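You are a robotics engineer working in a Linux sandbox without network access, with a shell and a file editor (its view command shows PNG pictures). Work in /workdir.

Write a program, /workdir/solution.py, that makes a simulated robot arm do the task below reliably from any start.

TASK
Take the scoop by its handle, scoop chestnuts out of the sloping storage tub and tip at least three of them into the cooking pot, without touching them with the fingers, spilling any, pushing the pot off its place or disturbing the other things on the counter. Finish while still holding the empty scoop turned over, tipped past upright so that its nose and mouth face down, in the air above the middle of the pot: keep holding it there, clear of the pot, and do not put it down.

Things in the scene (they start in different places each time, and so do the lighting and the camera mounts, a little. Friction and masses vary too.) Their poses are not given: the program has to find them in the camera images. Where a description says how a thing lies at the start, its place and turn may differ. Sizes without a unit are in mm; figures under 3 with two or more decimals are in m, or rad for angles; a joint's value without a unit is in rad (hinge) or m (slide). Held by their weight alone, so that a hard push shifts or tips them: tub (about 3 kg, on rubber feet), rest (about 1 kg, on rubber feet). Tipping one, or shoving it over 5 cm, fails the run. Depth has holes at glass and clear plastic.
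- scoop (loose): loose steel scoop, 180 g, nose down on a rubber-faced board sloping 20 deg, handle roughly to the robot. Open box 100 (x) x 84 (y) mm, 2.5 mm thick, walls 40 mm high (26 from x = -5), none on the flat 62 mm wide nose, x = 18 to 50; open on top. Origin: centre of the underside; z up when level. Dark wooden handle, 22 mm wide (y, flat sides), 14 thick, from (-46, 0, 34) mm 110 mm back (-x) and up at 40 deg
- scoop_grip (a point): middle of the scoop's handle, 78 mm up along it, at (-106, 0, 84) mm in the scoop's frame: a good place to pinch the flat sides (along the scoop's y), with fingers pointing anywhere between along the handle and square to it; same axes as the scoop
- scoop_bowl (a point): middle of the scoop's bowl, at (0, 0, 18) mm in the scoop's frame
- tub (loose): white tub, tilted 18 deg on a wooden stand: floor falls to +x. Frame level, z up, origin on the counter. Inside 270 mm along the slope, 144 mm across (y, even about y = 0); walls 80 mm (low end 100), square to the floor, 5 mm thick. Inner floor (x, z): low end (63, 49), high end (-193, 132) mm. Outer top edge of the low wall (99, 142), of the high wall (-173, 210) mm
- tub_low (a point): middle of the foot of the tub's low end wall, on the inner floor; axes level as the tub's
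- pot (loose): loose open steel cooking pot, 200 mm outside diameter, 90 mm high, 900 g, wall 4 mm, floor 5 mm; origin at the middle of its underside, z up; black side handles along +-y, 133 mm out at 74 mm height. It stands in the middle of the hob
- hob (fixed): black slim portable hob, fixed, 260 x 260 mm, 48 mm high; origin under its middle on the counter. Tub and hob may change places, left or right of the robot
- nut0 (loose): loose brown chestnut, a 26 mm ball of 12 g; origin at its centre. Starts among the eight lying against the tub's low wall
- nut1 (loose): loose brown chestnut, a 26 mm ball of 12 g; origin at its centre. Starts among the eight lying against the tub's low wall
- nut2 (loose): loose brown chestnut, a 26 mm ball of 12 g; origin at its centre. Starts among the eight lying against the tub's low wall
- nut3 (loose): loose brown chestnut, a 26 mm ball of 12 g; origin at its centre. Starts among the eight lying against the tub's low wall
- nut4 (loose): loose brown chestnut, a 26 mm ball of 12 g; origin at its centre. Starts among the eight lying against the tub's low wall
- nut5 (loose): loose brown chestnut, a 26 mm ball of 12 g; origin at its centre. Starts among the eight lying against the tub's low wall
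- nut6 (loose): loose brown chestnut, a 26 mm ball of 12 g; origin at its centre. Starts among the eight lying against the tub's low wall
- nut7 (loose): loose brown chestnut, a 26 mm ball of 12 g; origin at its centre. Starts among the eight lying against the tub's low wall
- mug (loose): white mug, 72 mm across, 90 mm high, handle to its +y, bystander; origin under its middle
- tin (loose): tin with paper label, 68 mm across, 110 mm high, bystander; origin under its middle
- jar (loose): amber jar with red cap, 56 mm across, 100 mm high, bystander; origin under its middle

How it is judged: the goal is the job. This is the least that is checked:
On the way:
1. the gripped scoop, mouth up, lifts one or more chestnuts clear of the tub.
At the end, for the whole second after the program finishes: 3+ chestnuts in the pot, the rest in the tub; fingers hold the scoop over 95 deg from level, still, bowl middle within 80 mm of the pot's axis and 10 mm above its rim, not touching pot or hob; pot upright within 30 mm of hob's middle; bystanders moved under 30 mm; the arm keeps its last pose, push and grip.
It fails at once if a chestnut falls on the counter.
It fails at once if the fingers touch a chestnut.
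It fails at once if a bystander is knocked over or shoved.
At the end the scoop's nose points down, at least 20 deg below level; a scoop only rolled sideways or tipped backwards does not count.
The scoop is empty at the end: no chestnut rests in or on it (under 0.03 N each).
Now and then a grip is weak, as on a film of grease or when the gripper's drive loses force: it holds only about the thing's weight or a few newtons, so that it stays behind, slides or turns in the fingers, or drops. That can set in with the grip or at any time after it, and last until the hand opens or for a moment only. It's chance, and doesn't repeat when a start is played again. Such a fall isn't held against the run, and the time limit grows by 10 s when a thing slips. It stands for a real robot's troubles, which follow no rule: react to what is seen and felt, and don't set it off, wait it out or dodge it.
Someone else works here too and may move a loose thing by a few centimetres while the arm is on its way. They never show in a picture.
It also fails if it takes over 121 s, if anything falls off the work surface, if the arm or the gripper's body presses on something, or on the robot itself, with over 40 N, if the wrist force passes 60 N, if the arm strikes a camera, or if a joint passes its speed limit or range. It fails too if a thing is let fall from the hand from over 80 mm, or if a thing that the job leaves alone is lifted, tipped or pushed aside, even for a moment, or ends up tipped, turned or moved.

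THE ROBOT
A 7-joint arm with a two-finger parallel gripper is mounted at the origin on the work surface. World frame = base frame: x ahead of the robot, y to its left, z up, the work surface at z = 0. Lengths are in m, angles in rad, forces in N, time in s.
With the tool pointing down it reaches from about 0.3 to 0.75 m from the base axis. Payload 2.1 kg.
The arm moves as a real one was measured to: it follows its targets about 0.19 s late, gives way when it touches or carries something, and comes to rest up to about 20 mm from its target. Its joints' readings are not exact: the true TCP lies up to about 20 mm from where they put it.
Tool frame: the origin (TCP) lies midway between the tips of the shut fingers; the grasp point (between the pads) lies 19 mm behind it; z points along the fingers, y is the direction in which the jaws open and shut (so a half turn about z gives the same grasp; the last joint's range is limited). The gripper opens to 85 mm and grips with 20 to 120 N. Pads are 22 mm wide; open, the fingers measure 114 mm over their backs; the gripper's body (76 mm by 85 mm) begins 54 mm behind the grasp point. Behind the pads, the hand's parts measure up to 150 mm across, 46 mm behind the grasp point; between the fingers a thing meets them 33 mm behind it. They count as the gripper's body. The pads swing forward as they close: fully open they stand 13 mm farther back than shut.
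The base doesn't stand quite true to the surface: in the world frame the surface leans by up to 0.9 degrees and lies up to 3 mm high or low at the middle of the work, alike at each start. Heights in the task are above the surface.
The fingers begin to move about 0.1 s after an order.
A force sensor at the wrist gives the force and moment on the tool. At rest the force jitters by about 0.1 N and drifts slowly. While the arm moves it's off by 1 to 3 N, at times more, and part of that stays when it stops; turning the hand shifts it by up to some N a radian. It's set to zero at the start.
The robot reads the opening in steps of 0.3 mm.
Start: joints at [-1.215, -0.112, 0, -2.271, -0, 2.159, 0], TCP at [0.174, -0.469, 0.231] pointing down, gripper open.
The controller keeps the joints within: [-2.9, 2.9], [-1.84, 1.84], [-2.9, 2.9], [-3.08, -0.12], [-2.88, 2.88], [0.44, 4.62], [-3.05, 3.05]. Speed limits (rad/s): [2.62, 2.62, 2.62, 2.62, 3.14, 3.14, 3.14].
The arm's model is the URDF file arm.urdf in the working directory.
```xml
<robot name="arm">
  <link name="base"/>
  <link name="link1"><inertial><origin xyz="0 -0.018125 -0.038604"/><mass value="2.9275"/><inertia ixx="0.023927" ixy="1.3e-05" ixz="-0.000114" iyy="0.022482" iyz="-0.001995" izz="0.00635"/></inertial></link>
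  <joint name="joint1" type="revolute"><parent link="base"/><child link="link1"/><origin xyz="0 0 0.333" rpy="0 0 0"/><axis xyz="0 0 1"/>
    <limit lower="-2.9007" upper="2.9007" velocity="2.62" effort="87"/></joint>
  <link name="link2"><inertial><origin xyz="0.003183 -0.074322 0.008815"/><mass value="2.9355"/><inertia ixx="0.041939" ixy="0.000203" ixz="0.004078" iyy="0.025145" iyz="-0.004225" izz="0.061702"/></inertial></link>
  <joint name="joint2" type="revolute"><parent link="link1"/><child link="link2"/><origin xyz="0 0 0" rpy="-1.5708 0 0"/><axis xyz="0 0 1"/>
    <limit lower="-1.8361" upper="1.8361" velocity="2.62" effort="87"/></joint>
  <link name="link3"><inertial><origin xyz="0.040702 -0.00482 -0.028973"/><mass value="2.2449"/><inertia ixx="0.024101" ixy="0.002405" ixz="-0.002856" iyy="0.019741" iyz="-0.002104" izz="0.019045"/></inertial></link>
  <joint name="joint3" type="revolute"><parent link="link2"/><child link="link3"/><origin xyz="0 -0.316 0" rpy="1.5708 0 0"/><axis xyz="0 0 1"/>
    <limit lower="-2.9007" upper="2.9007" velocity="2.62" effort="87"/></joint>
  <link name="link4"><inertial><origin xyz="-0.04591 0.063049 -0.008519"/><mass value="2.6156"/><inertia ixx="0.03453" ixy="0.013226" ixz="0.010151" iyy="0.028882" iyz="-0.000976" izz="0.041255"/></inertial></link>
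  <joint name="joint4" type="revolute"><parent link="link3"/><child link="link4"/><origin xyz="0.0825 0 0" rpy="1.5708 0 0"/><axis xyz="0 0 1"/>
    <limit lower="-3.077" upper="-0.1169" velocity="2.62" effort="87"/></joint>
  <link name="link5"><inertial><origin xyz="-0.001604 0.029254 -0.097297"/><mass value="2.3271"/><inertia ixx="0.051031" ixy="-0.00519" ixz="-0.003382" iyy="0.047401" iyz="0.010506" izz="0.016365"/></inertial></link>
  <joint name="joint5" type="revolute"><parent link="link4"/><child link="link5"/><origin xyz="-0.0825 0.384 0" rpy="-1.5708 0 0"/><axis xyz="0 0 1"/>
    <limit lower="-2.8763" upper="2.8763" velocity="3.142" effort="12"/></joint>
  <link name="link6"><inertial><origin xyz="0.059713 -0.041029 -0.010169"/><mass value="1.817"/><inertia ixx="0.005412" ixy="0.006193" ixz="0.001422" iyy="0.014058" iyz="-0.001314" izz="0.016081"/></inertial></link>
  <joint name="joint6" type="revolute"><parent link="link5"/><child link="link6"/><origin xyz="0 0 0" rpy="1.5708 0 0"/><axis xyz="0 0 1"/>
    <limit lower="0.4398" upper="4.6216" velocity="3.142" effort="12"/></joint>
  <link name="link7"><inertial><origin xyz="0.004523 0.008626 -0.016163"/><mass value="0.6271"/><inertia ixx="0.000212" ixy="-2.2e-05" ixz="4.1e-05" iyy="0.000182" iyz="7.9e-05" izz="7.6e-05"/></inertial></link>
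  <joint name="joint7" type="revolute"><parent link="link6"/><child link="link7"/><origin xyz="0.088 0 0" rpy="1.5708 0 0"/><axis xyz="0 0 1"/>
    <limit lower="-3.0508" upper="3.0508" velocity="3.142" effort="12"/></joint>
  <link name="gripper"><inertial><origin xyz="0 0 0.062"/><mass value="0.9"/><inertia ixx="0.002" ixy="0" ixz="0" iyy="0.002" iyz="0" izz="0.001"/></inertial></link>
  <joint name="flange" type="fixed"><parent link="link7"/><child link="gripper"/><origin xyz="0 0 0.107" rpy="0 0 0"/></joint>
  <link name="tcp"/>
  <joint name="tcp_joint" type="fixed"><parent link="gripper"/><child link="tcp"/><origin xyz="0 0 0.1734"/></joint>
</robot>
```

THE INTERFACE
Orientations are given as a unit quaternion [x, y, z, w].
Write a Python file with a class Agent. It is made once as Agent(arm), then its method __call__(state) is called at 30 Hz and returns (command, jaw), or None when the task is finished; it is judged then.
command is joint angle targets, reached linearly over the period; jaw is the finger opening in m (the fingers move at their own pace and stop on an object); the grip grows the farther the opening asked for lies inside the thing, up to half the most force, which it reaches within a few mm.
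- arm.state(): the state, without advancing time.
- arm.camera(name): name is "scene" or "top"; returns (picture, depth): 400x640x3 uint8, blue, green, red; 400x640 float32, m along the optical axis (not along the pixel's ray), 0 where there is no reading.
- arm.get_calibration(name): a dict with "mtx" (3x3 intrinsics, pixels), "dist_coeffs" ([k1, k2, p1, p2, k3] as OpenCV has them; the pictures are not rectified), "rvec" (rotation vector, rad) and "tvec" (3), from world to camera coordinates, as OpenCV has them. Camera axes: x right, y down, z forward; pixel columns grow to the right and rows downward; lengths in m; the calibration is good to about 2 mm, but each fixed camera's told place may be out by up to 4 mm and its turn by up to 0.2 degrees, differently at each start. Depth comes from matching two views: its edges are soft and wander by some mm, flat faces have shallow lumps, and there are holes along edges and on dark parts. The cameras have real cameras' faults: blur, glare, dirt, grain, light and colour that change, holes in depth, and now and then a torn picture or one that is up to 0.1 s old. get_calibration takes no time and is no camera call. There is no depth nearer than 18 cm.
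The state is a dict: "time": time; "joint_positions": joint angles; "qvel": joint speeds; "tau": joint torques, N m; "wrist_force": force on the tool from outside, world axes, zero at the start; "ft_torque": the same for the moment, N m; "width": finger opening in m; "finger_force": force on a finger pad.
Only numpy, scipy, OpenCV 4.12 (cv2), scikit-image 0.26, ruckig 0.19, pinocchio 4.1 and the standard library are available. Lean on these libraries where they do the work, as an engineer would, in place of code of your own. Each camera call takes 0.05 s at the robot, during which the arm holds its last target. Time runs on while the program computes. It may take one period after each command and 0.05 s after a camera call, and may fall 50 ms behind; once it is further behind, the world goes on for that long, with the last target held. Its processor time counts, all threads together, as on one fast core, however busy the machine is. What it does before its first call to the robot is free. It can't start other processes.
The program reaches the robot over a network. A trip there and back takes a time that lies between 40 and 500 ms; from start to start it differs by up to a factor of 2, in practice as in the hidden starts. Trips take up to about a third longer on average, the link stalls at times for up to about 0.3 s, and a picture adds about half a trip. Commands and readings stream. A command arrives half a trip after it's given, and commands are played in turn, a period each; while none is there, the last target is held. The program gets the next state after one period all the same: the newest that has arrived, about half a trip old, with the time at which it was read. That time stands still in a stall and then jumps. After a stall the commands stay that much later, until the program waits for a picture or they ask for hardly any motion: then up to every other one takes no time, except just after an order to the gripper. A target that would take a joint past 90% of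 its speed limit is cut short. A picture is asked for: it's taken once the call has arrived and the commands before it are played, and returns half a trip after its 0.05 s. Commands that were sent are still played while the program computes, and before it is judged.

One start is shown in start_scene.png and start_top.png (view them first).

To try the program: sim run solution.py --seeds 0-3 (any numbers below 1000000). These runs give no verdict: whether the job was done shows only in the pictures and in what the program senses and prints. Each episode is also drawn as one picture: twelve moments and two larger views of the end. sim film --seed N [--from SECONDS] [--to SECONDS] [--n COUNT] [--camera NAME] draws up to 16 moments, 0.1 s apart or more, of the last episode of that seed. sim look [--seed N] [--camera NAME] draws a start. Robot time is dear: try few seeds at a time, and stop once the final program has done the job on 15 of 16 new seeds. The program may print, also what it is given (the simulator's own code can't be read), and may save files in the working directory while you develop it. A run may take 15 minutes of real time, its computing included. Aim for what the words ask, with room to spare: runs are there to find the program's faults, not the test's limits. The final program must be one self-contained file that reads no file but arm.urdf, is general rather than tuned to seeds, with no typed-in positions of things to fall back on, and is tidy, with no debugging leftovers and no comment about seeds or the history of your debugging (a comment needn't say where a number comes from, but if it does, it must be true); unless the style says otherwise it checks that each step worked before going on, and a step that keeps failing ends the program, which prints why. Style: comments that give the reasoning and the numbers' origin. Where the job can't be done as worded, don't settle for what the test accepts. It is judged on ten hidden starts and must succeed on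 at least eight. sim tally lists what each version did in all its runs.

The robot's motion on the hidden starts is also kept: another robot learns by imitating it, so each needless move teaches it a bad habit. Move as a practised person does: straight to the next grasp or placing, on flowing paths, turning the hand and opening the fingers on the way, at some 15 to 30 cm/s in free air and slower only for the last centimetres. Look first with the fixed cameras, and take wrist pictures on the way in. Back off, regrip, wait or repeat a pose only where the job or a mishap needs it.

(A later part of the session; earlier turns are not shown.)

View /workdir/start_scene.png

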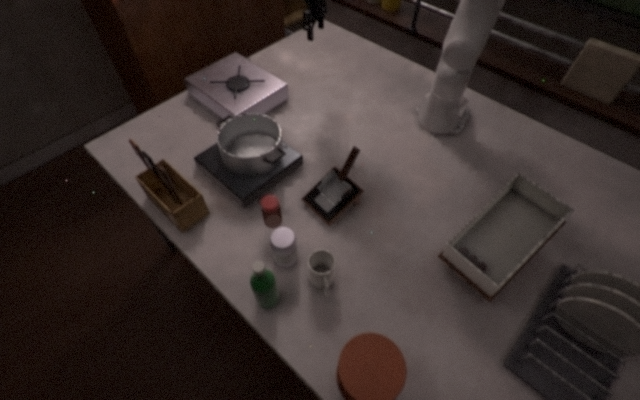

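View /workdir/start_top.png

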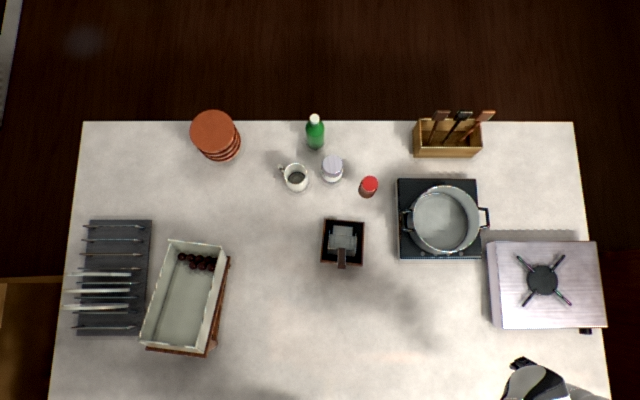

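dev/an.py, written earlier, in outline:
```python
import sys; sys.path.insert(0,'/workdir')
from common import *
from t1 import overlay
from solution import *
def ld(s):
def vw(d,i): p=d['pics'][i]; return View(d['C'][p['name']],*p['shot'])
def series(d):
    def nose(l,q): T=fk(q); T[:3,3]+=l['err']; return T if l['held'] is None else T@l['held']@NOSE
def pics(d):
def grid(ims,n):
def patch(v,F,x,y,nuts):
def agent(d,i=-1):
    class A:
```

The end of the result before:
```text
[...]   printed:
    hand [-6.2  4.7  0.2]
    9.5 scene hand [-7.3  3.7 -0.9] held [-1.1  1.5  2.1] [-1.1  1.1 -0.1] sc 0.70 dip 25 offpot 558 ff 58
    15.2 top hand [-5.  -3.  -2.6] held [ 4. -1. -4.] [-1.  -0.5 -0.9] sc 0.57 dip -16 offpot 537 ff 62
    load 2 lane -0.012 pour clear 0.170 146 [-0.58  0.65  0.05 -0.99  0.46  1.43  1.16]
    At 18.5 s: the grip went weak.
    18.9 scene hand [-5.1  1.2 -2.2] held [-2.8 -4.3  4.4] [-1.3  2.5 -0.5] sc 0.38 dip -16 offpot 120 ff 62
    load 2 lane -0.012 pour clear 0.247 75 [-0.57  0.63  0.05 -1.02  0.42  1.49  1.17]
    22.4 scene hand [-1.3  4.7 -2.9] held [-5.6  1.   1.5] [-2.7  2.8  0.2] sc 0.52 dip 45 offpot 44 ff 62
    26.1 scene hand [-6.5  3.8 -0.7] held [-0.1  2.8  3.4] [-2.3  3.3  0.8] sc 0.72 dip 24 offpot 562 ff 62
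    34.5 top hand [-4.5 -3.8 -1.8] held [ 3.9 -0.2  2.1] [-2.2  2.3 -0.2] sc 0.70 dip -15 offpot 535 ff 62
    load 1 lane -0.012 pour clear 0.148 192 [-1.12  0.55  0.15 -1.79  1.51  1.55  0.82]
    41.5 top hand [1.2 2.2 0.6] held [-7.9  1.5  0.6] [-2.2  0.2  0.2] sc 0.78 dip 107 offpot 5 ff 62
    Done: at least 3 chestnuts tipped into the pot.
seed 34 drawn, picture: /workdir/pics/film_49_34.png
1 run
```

```bash
cd /workdir; export OMP_NUM_THREADS=1 OPENBLAS_NUM_THREADS=1; python dev/an.py 34 30 32
```

View /tmp/a.png

View /tmp/p.png

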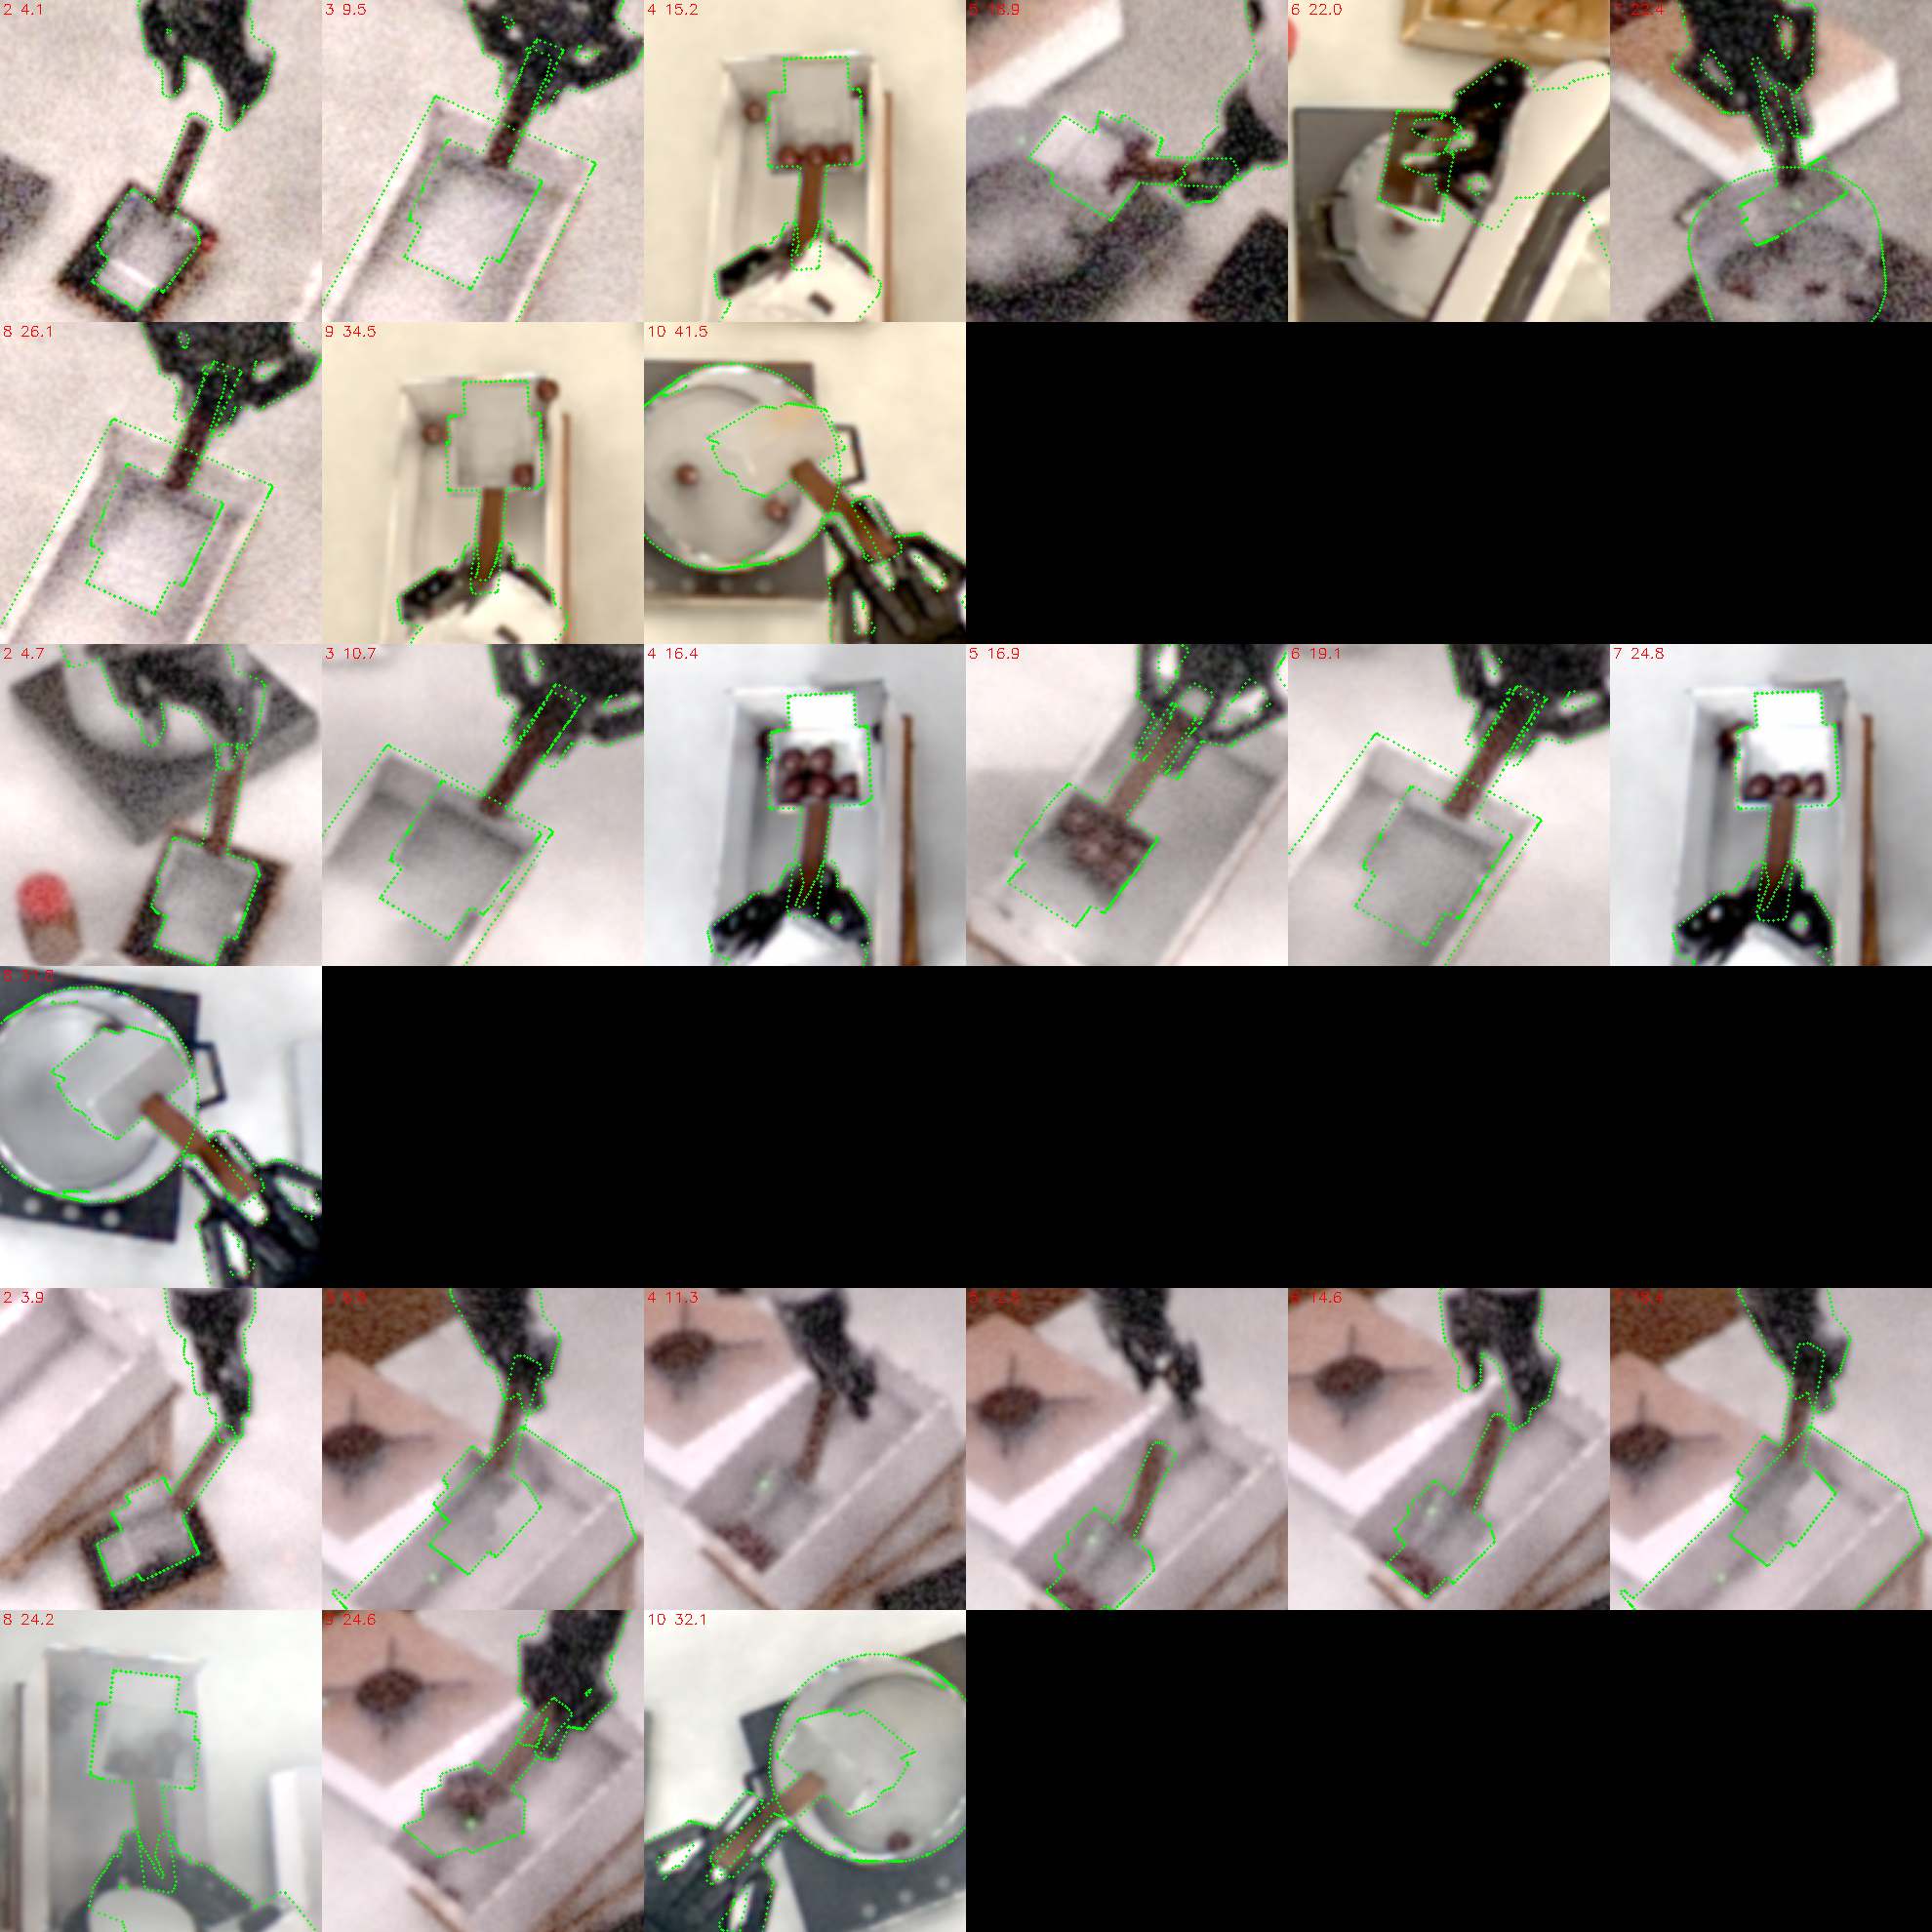

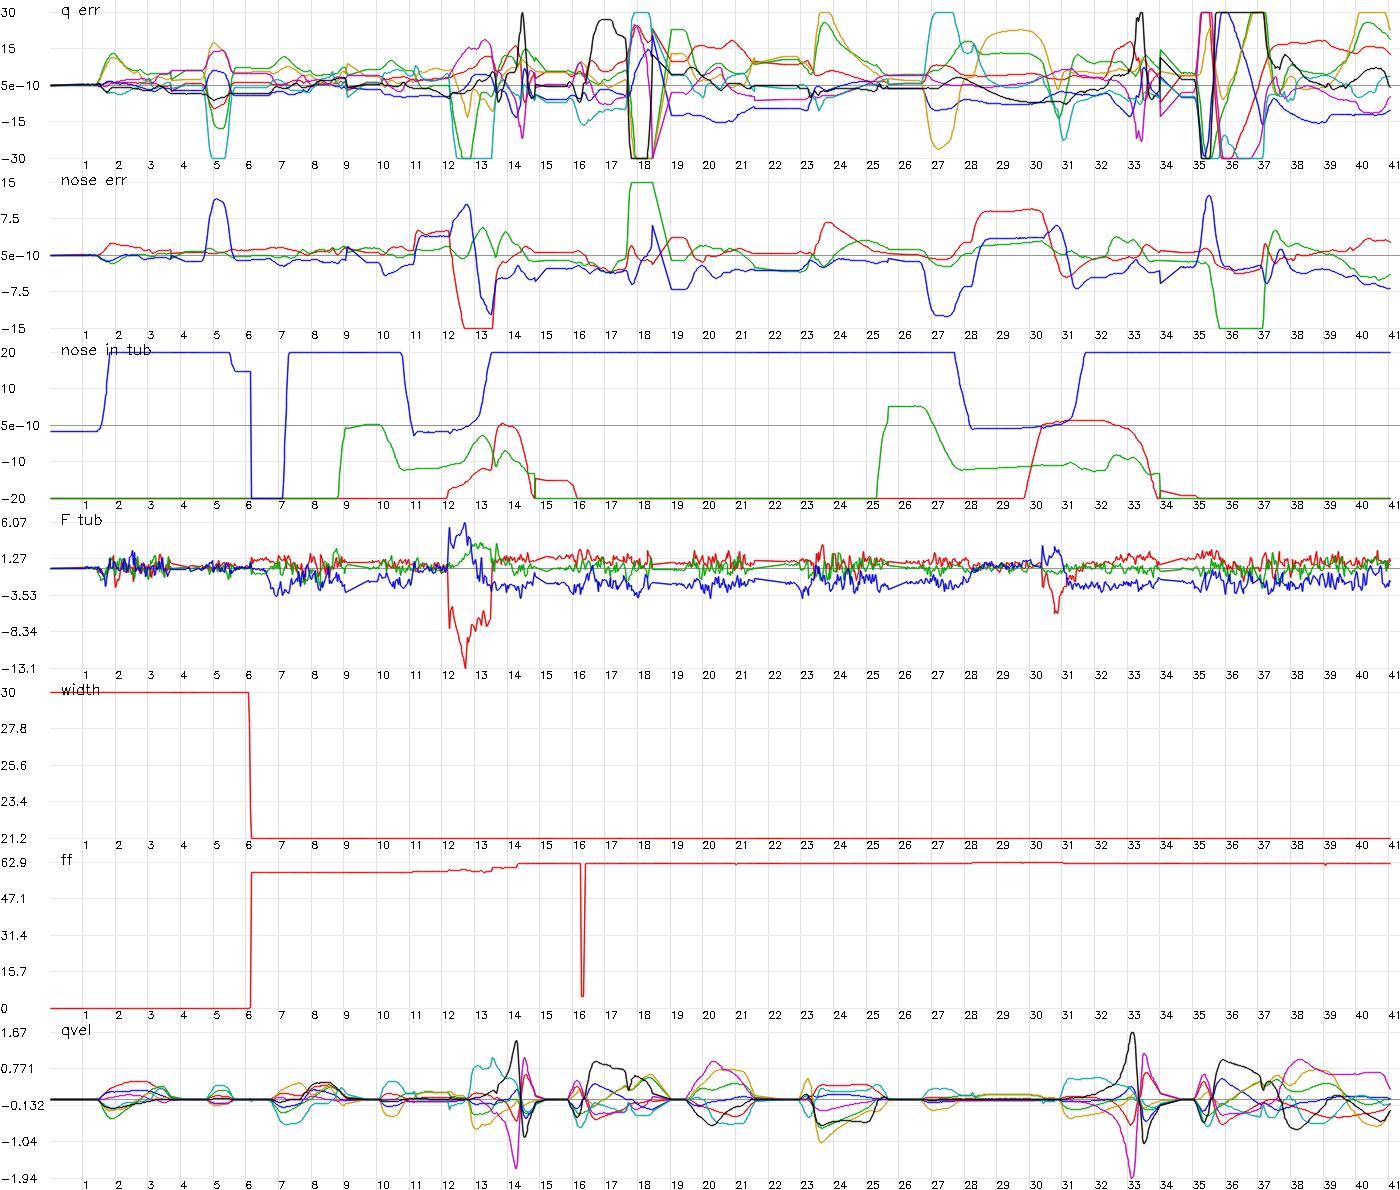

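```bash
cd /workdir; sim film --seed 34 --from 32 --to 35.3 --n 12 --camera top; python - <<'E'
import sys; sys.path.insert(0,'dev')
from an import *
for s in list(range(3,35)):
    try: d=ld(s)
    except FileNotFoundError: continue
    i,F=[(n[0],n[1]) for n in d['nuts'] if n[2][0][1]>.01][0]; p=d['pics'][i]; l=d['log'][p['i']-1]
    T=pose(l['err'])@fk(p['st']['joint_positions'])@l['held']@NOSE; k=Kitchen(); v=vw(d,i); tub=fit(k.tub_shape,l['tub'],[vw(d,0)],k.STANDING,True)
    A=inv(l['tub']@TUB_FLOOR)@T; B=inv(tub@TUB_FLOOR)@F@pose((.05,0,0))
    print(s,l['tub'][:2,3],'believed y %.1f top-seen y %.1f  tubdiff %.1f'%(A[1,3]*1e3,B[1,3]*1e3,(inv(l['tub']@TUB_FLOOR)@tub@TUB_FLOOR)[1,3]*1e3),pin.rpy.matrixToRpy(B[:3,:3])/DEG,l['q'])
E
```

View /workdir/pics/film_49_34.png

```text
picture: /workdir/pics/part_1_34.png
3 [ 0.5  -0.17] believed y -12.5 top-seen y -17.9  tubdiff 0.8 [  0.45 -31.    -0.99] [-0.44 -0.33 -0.15 -2.69  0.67  2.62 -1.4 ]
4 [0.48 0.32] believed y -17.4 top-seen y -23.2  tubdiff -2.5 [ -0.23 -32.29  -0.44] [ 0.71 -0.15  0.11 -2.5  -0.81  2.5   1.7 ]
5 [ 0.63 -0.18] believed y -7.9 top-seen y -19.7  tubdiff 1.5 [ -0.51 -33.87  -1.1 ] [-0.35 -0.1   0.05 -2.55  0.4   2.96 -0.52]
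6 [0.49 0.29] believed y -18.2 top-seen y -27.8  tubdiff 0.1 [  0.24 -30.42  -0.62] [ 0.55 -0.27  0.13 -2.66 -0.76  2.68  1.38]
7 [ 0.45 -0.34] believed y -10.5 top-seen y -16.3  tubdiff -0.5 [  1.65 -30.86  -1.84] [-0.73 -0.25 -0.09 -2.65  0.76  2.74 -1.29]
8 [0.47 0.35] believed y -12.5 top-seen y -28.2  tubdiff 2.9 [ -0.48 -32.95  -1.91] [ 0.63 -0.27  0.12 -2.66 -0.68  2.74  1.18]
9 [0.46 0.23] believed y -15.3 top-seen y -27.8  tubdiff 0.9 [  0.93 -32.14  -1.02] [ 0.33 -0.55  0.16 -2.99 -0.18  2.95  0.41]
10 [0.51 0.23] believed y -16.9 top-seen y -25.4  tubdiff -0.6 [  0.47 -32.8   -1.57] [ 0.4  -0.33  0.18 -2.7  -0.64  2.67  1.31]
11 [0.41 0.23] believed y -13.1 top-seen y -23.5  tubdiff -1.4 [ -0.12 -29.51  -0.73] [ 0.52 -0.51  0.32 -2.8  -0.48  2.49  1.45]
12 [ 0.57 -0.28] believed y -12.5 top-seen y -15.4  tubdiff -0.5 [  0.52 -28.94   0.05] [-0.71 -0.01  0.03 -2.35  0.68  2.57 -1.37]
13 [ 0.59 -0.21] believed y -5.5 top-seen y -24.6  tubdiff 2.9 [  0.29 -36.    -2.94] [-0.4  -0.15  0.02 -2.6   0.51  2.93 -0.68]
14 [ 0.5  -0.32] believed y -14.2 top-seen y -18.8  tubdiff -1.3 [  1.09 -35.    -1.17] [-0.84 -0.03 -0.02 -2.36  0.7   2.46 -1.6 ]
15 [0.5  0.41] believed y -11.1 top-seen y -16.7  tubdiff 2.1 [ -0.43 -32.17  -0.62] [ 0.92  0.08  0.02 -2.2  -0.71  2.35  1.71]
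16 [0.47 0.22] believed y -15.1 top-seen y -21.0  tubdiff 0.8 [  0.21 -27.58  -0.29] [ 0.42 -0.42  0.23 -2.78 -0.66  2.62  1.44]
17 [0.56 0.31] believed y -13.8 top-seen y -13.0  tubdiff -0.5 [  0.27 -36.13   0.93] [ 0.62 -0.07 -0.01 -2.46 -0.85  2.71  1.41]
18 [ 0.53 -0.34] believed y -10.2 top-seen y -14.7  tubdiff 1.3 [  0.83 -30.51  -0.04] [-0.69 -0.13  0.   -2.53  0.65  2.8  -1.02]
19 [ 0.6  -0.25] believed y -10.9 top-seen y -26.4  tubdiff 2.0 [ -0.16 -35.    -2.55] [-0.49 -0.08  0.06 -2.55  0.49  2.98 -0.63]
20 [ 0.49 -0.31] believed y -14.2 top-seen y -13.6  tubdiff -2.4 [  0.37 -33.62   0.9 ] [-0.75 -0.15 -0.05 -2.52  0.75  2.6  -1.42]
21 [0.49 0.36] believed y -11.9 top-seen y -11.1  tubdiff 0.3 [  0.05 -34.64   0.06] [ 0.84 -0.04  0.05 -2.37 -0.79  2.44  1.72]
22 [ 0.46 -0.24] believed y -10.6 top-seen y -15.4  tubdiff -0.1 [  0.71 -33.24  -0.51] [-0.66 -0.23 -0.13 -2.58  0.67  2.48 -1.59]
23 [0.49 0.41] believed y -11.1 top-seen y -13.7  tubdiff 1.7 [ -0.15 -36.08   0.4 ] [ 1.04  0.05 -0.04 -2.28 -1.03  2.34  1.98]
24 [ 0.47 -0.37] believed y -11.8 top-seen y -12.6  tubdiff -0.3 [  0.22 -31.5    0.34] [-0.92 -0.08 -0.04 -2.42  0.7   2.51 -1.51]
25 [0.52 0.36] believed y -11.0 top-seen y -18.3  tubdiff 0.9 [  0.1  -31.48  -0.71] [ 0.75 -0.08  0.02 -2.44 -0.85  2.61  1.53]
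26 [0.62 0.16] believed y -13.2 top-seen y -22.7  tubdiff 0.5 [  0.41 -29.36  -1.88] [ 0.2  -0.15  0.03 -2.59 -0.16  2.92  0.26]
27 [ 0.59 -0.21] believed y -9.5 top-seen y -13.4  tubdiff -1.6 [  0.9  -33.23   0.07] [-0.42 -0.15  0.01 -2.58  0.69  2.89 -0.94]
28 [0.47 0.33] believed y -12.1 top-seen y -22.1  tubdiff -0.6 [ -0.32 -32.88  -1.33] [ 0.75 -0.14  0.13 -2.47 -0.74  2.43  1.71]
30 [0.51 0.3 ] believed y -12.7 top-seen y -30.0  tubdiff -0.1 [  0.03 -32.27  -1.94] [ 0.56 -0.24  0.05 -2.65 -0.95  2.78  1.4 ]
31 [ 0.52 -0.35] believed y -12.6 top-seen y -13.3  tubdiff -0.3 [  0.39 -34.26   0.97] [-0.82 -0.03  0.02 -2.39  0.73  2.61 -1.38]
32 [ 0.56 -0.31] believed y -9.4 top-seen y -14.4  tubdiff 0.8 [  1.07 -28.76  -0.32] [-0.67 -0.05  0.07 -2.48  1.08  2.82 -1.48]
33 [ 0.51 -0.34] believed y -11.4 top-seen y -16.3  tubdiff -0.1 [  1.05 -30.97  -0.65] [-0.75 -0.11  0.01 -2.49  0.69  2.71 -1.18]
34 [0.56 0.24] believed y -13.1 top-seen y -25.4  tubdiff 0.5 [  0.65 -33.26  -1.46] [ 0.34 -0.23  0.02 -2.71 -0.45  3.    0.59]
```

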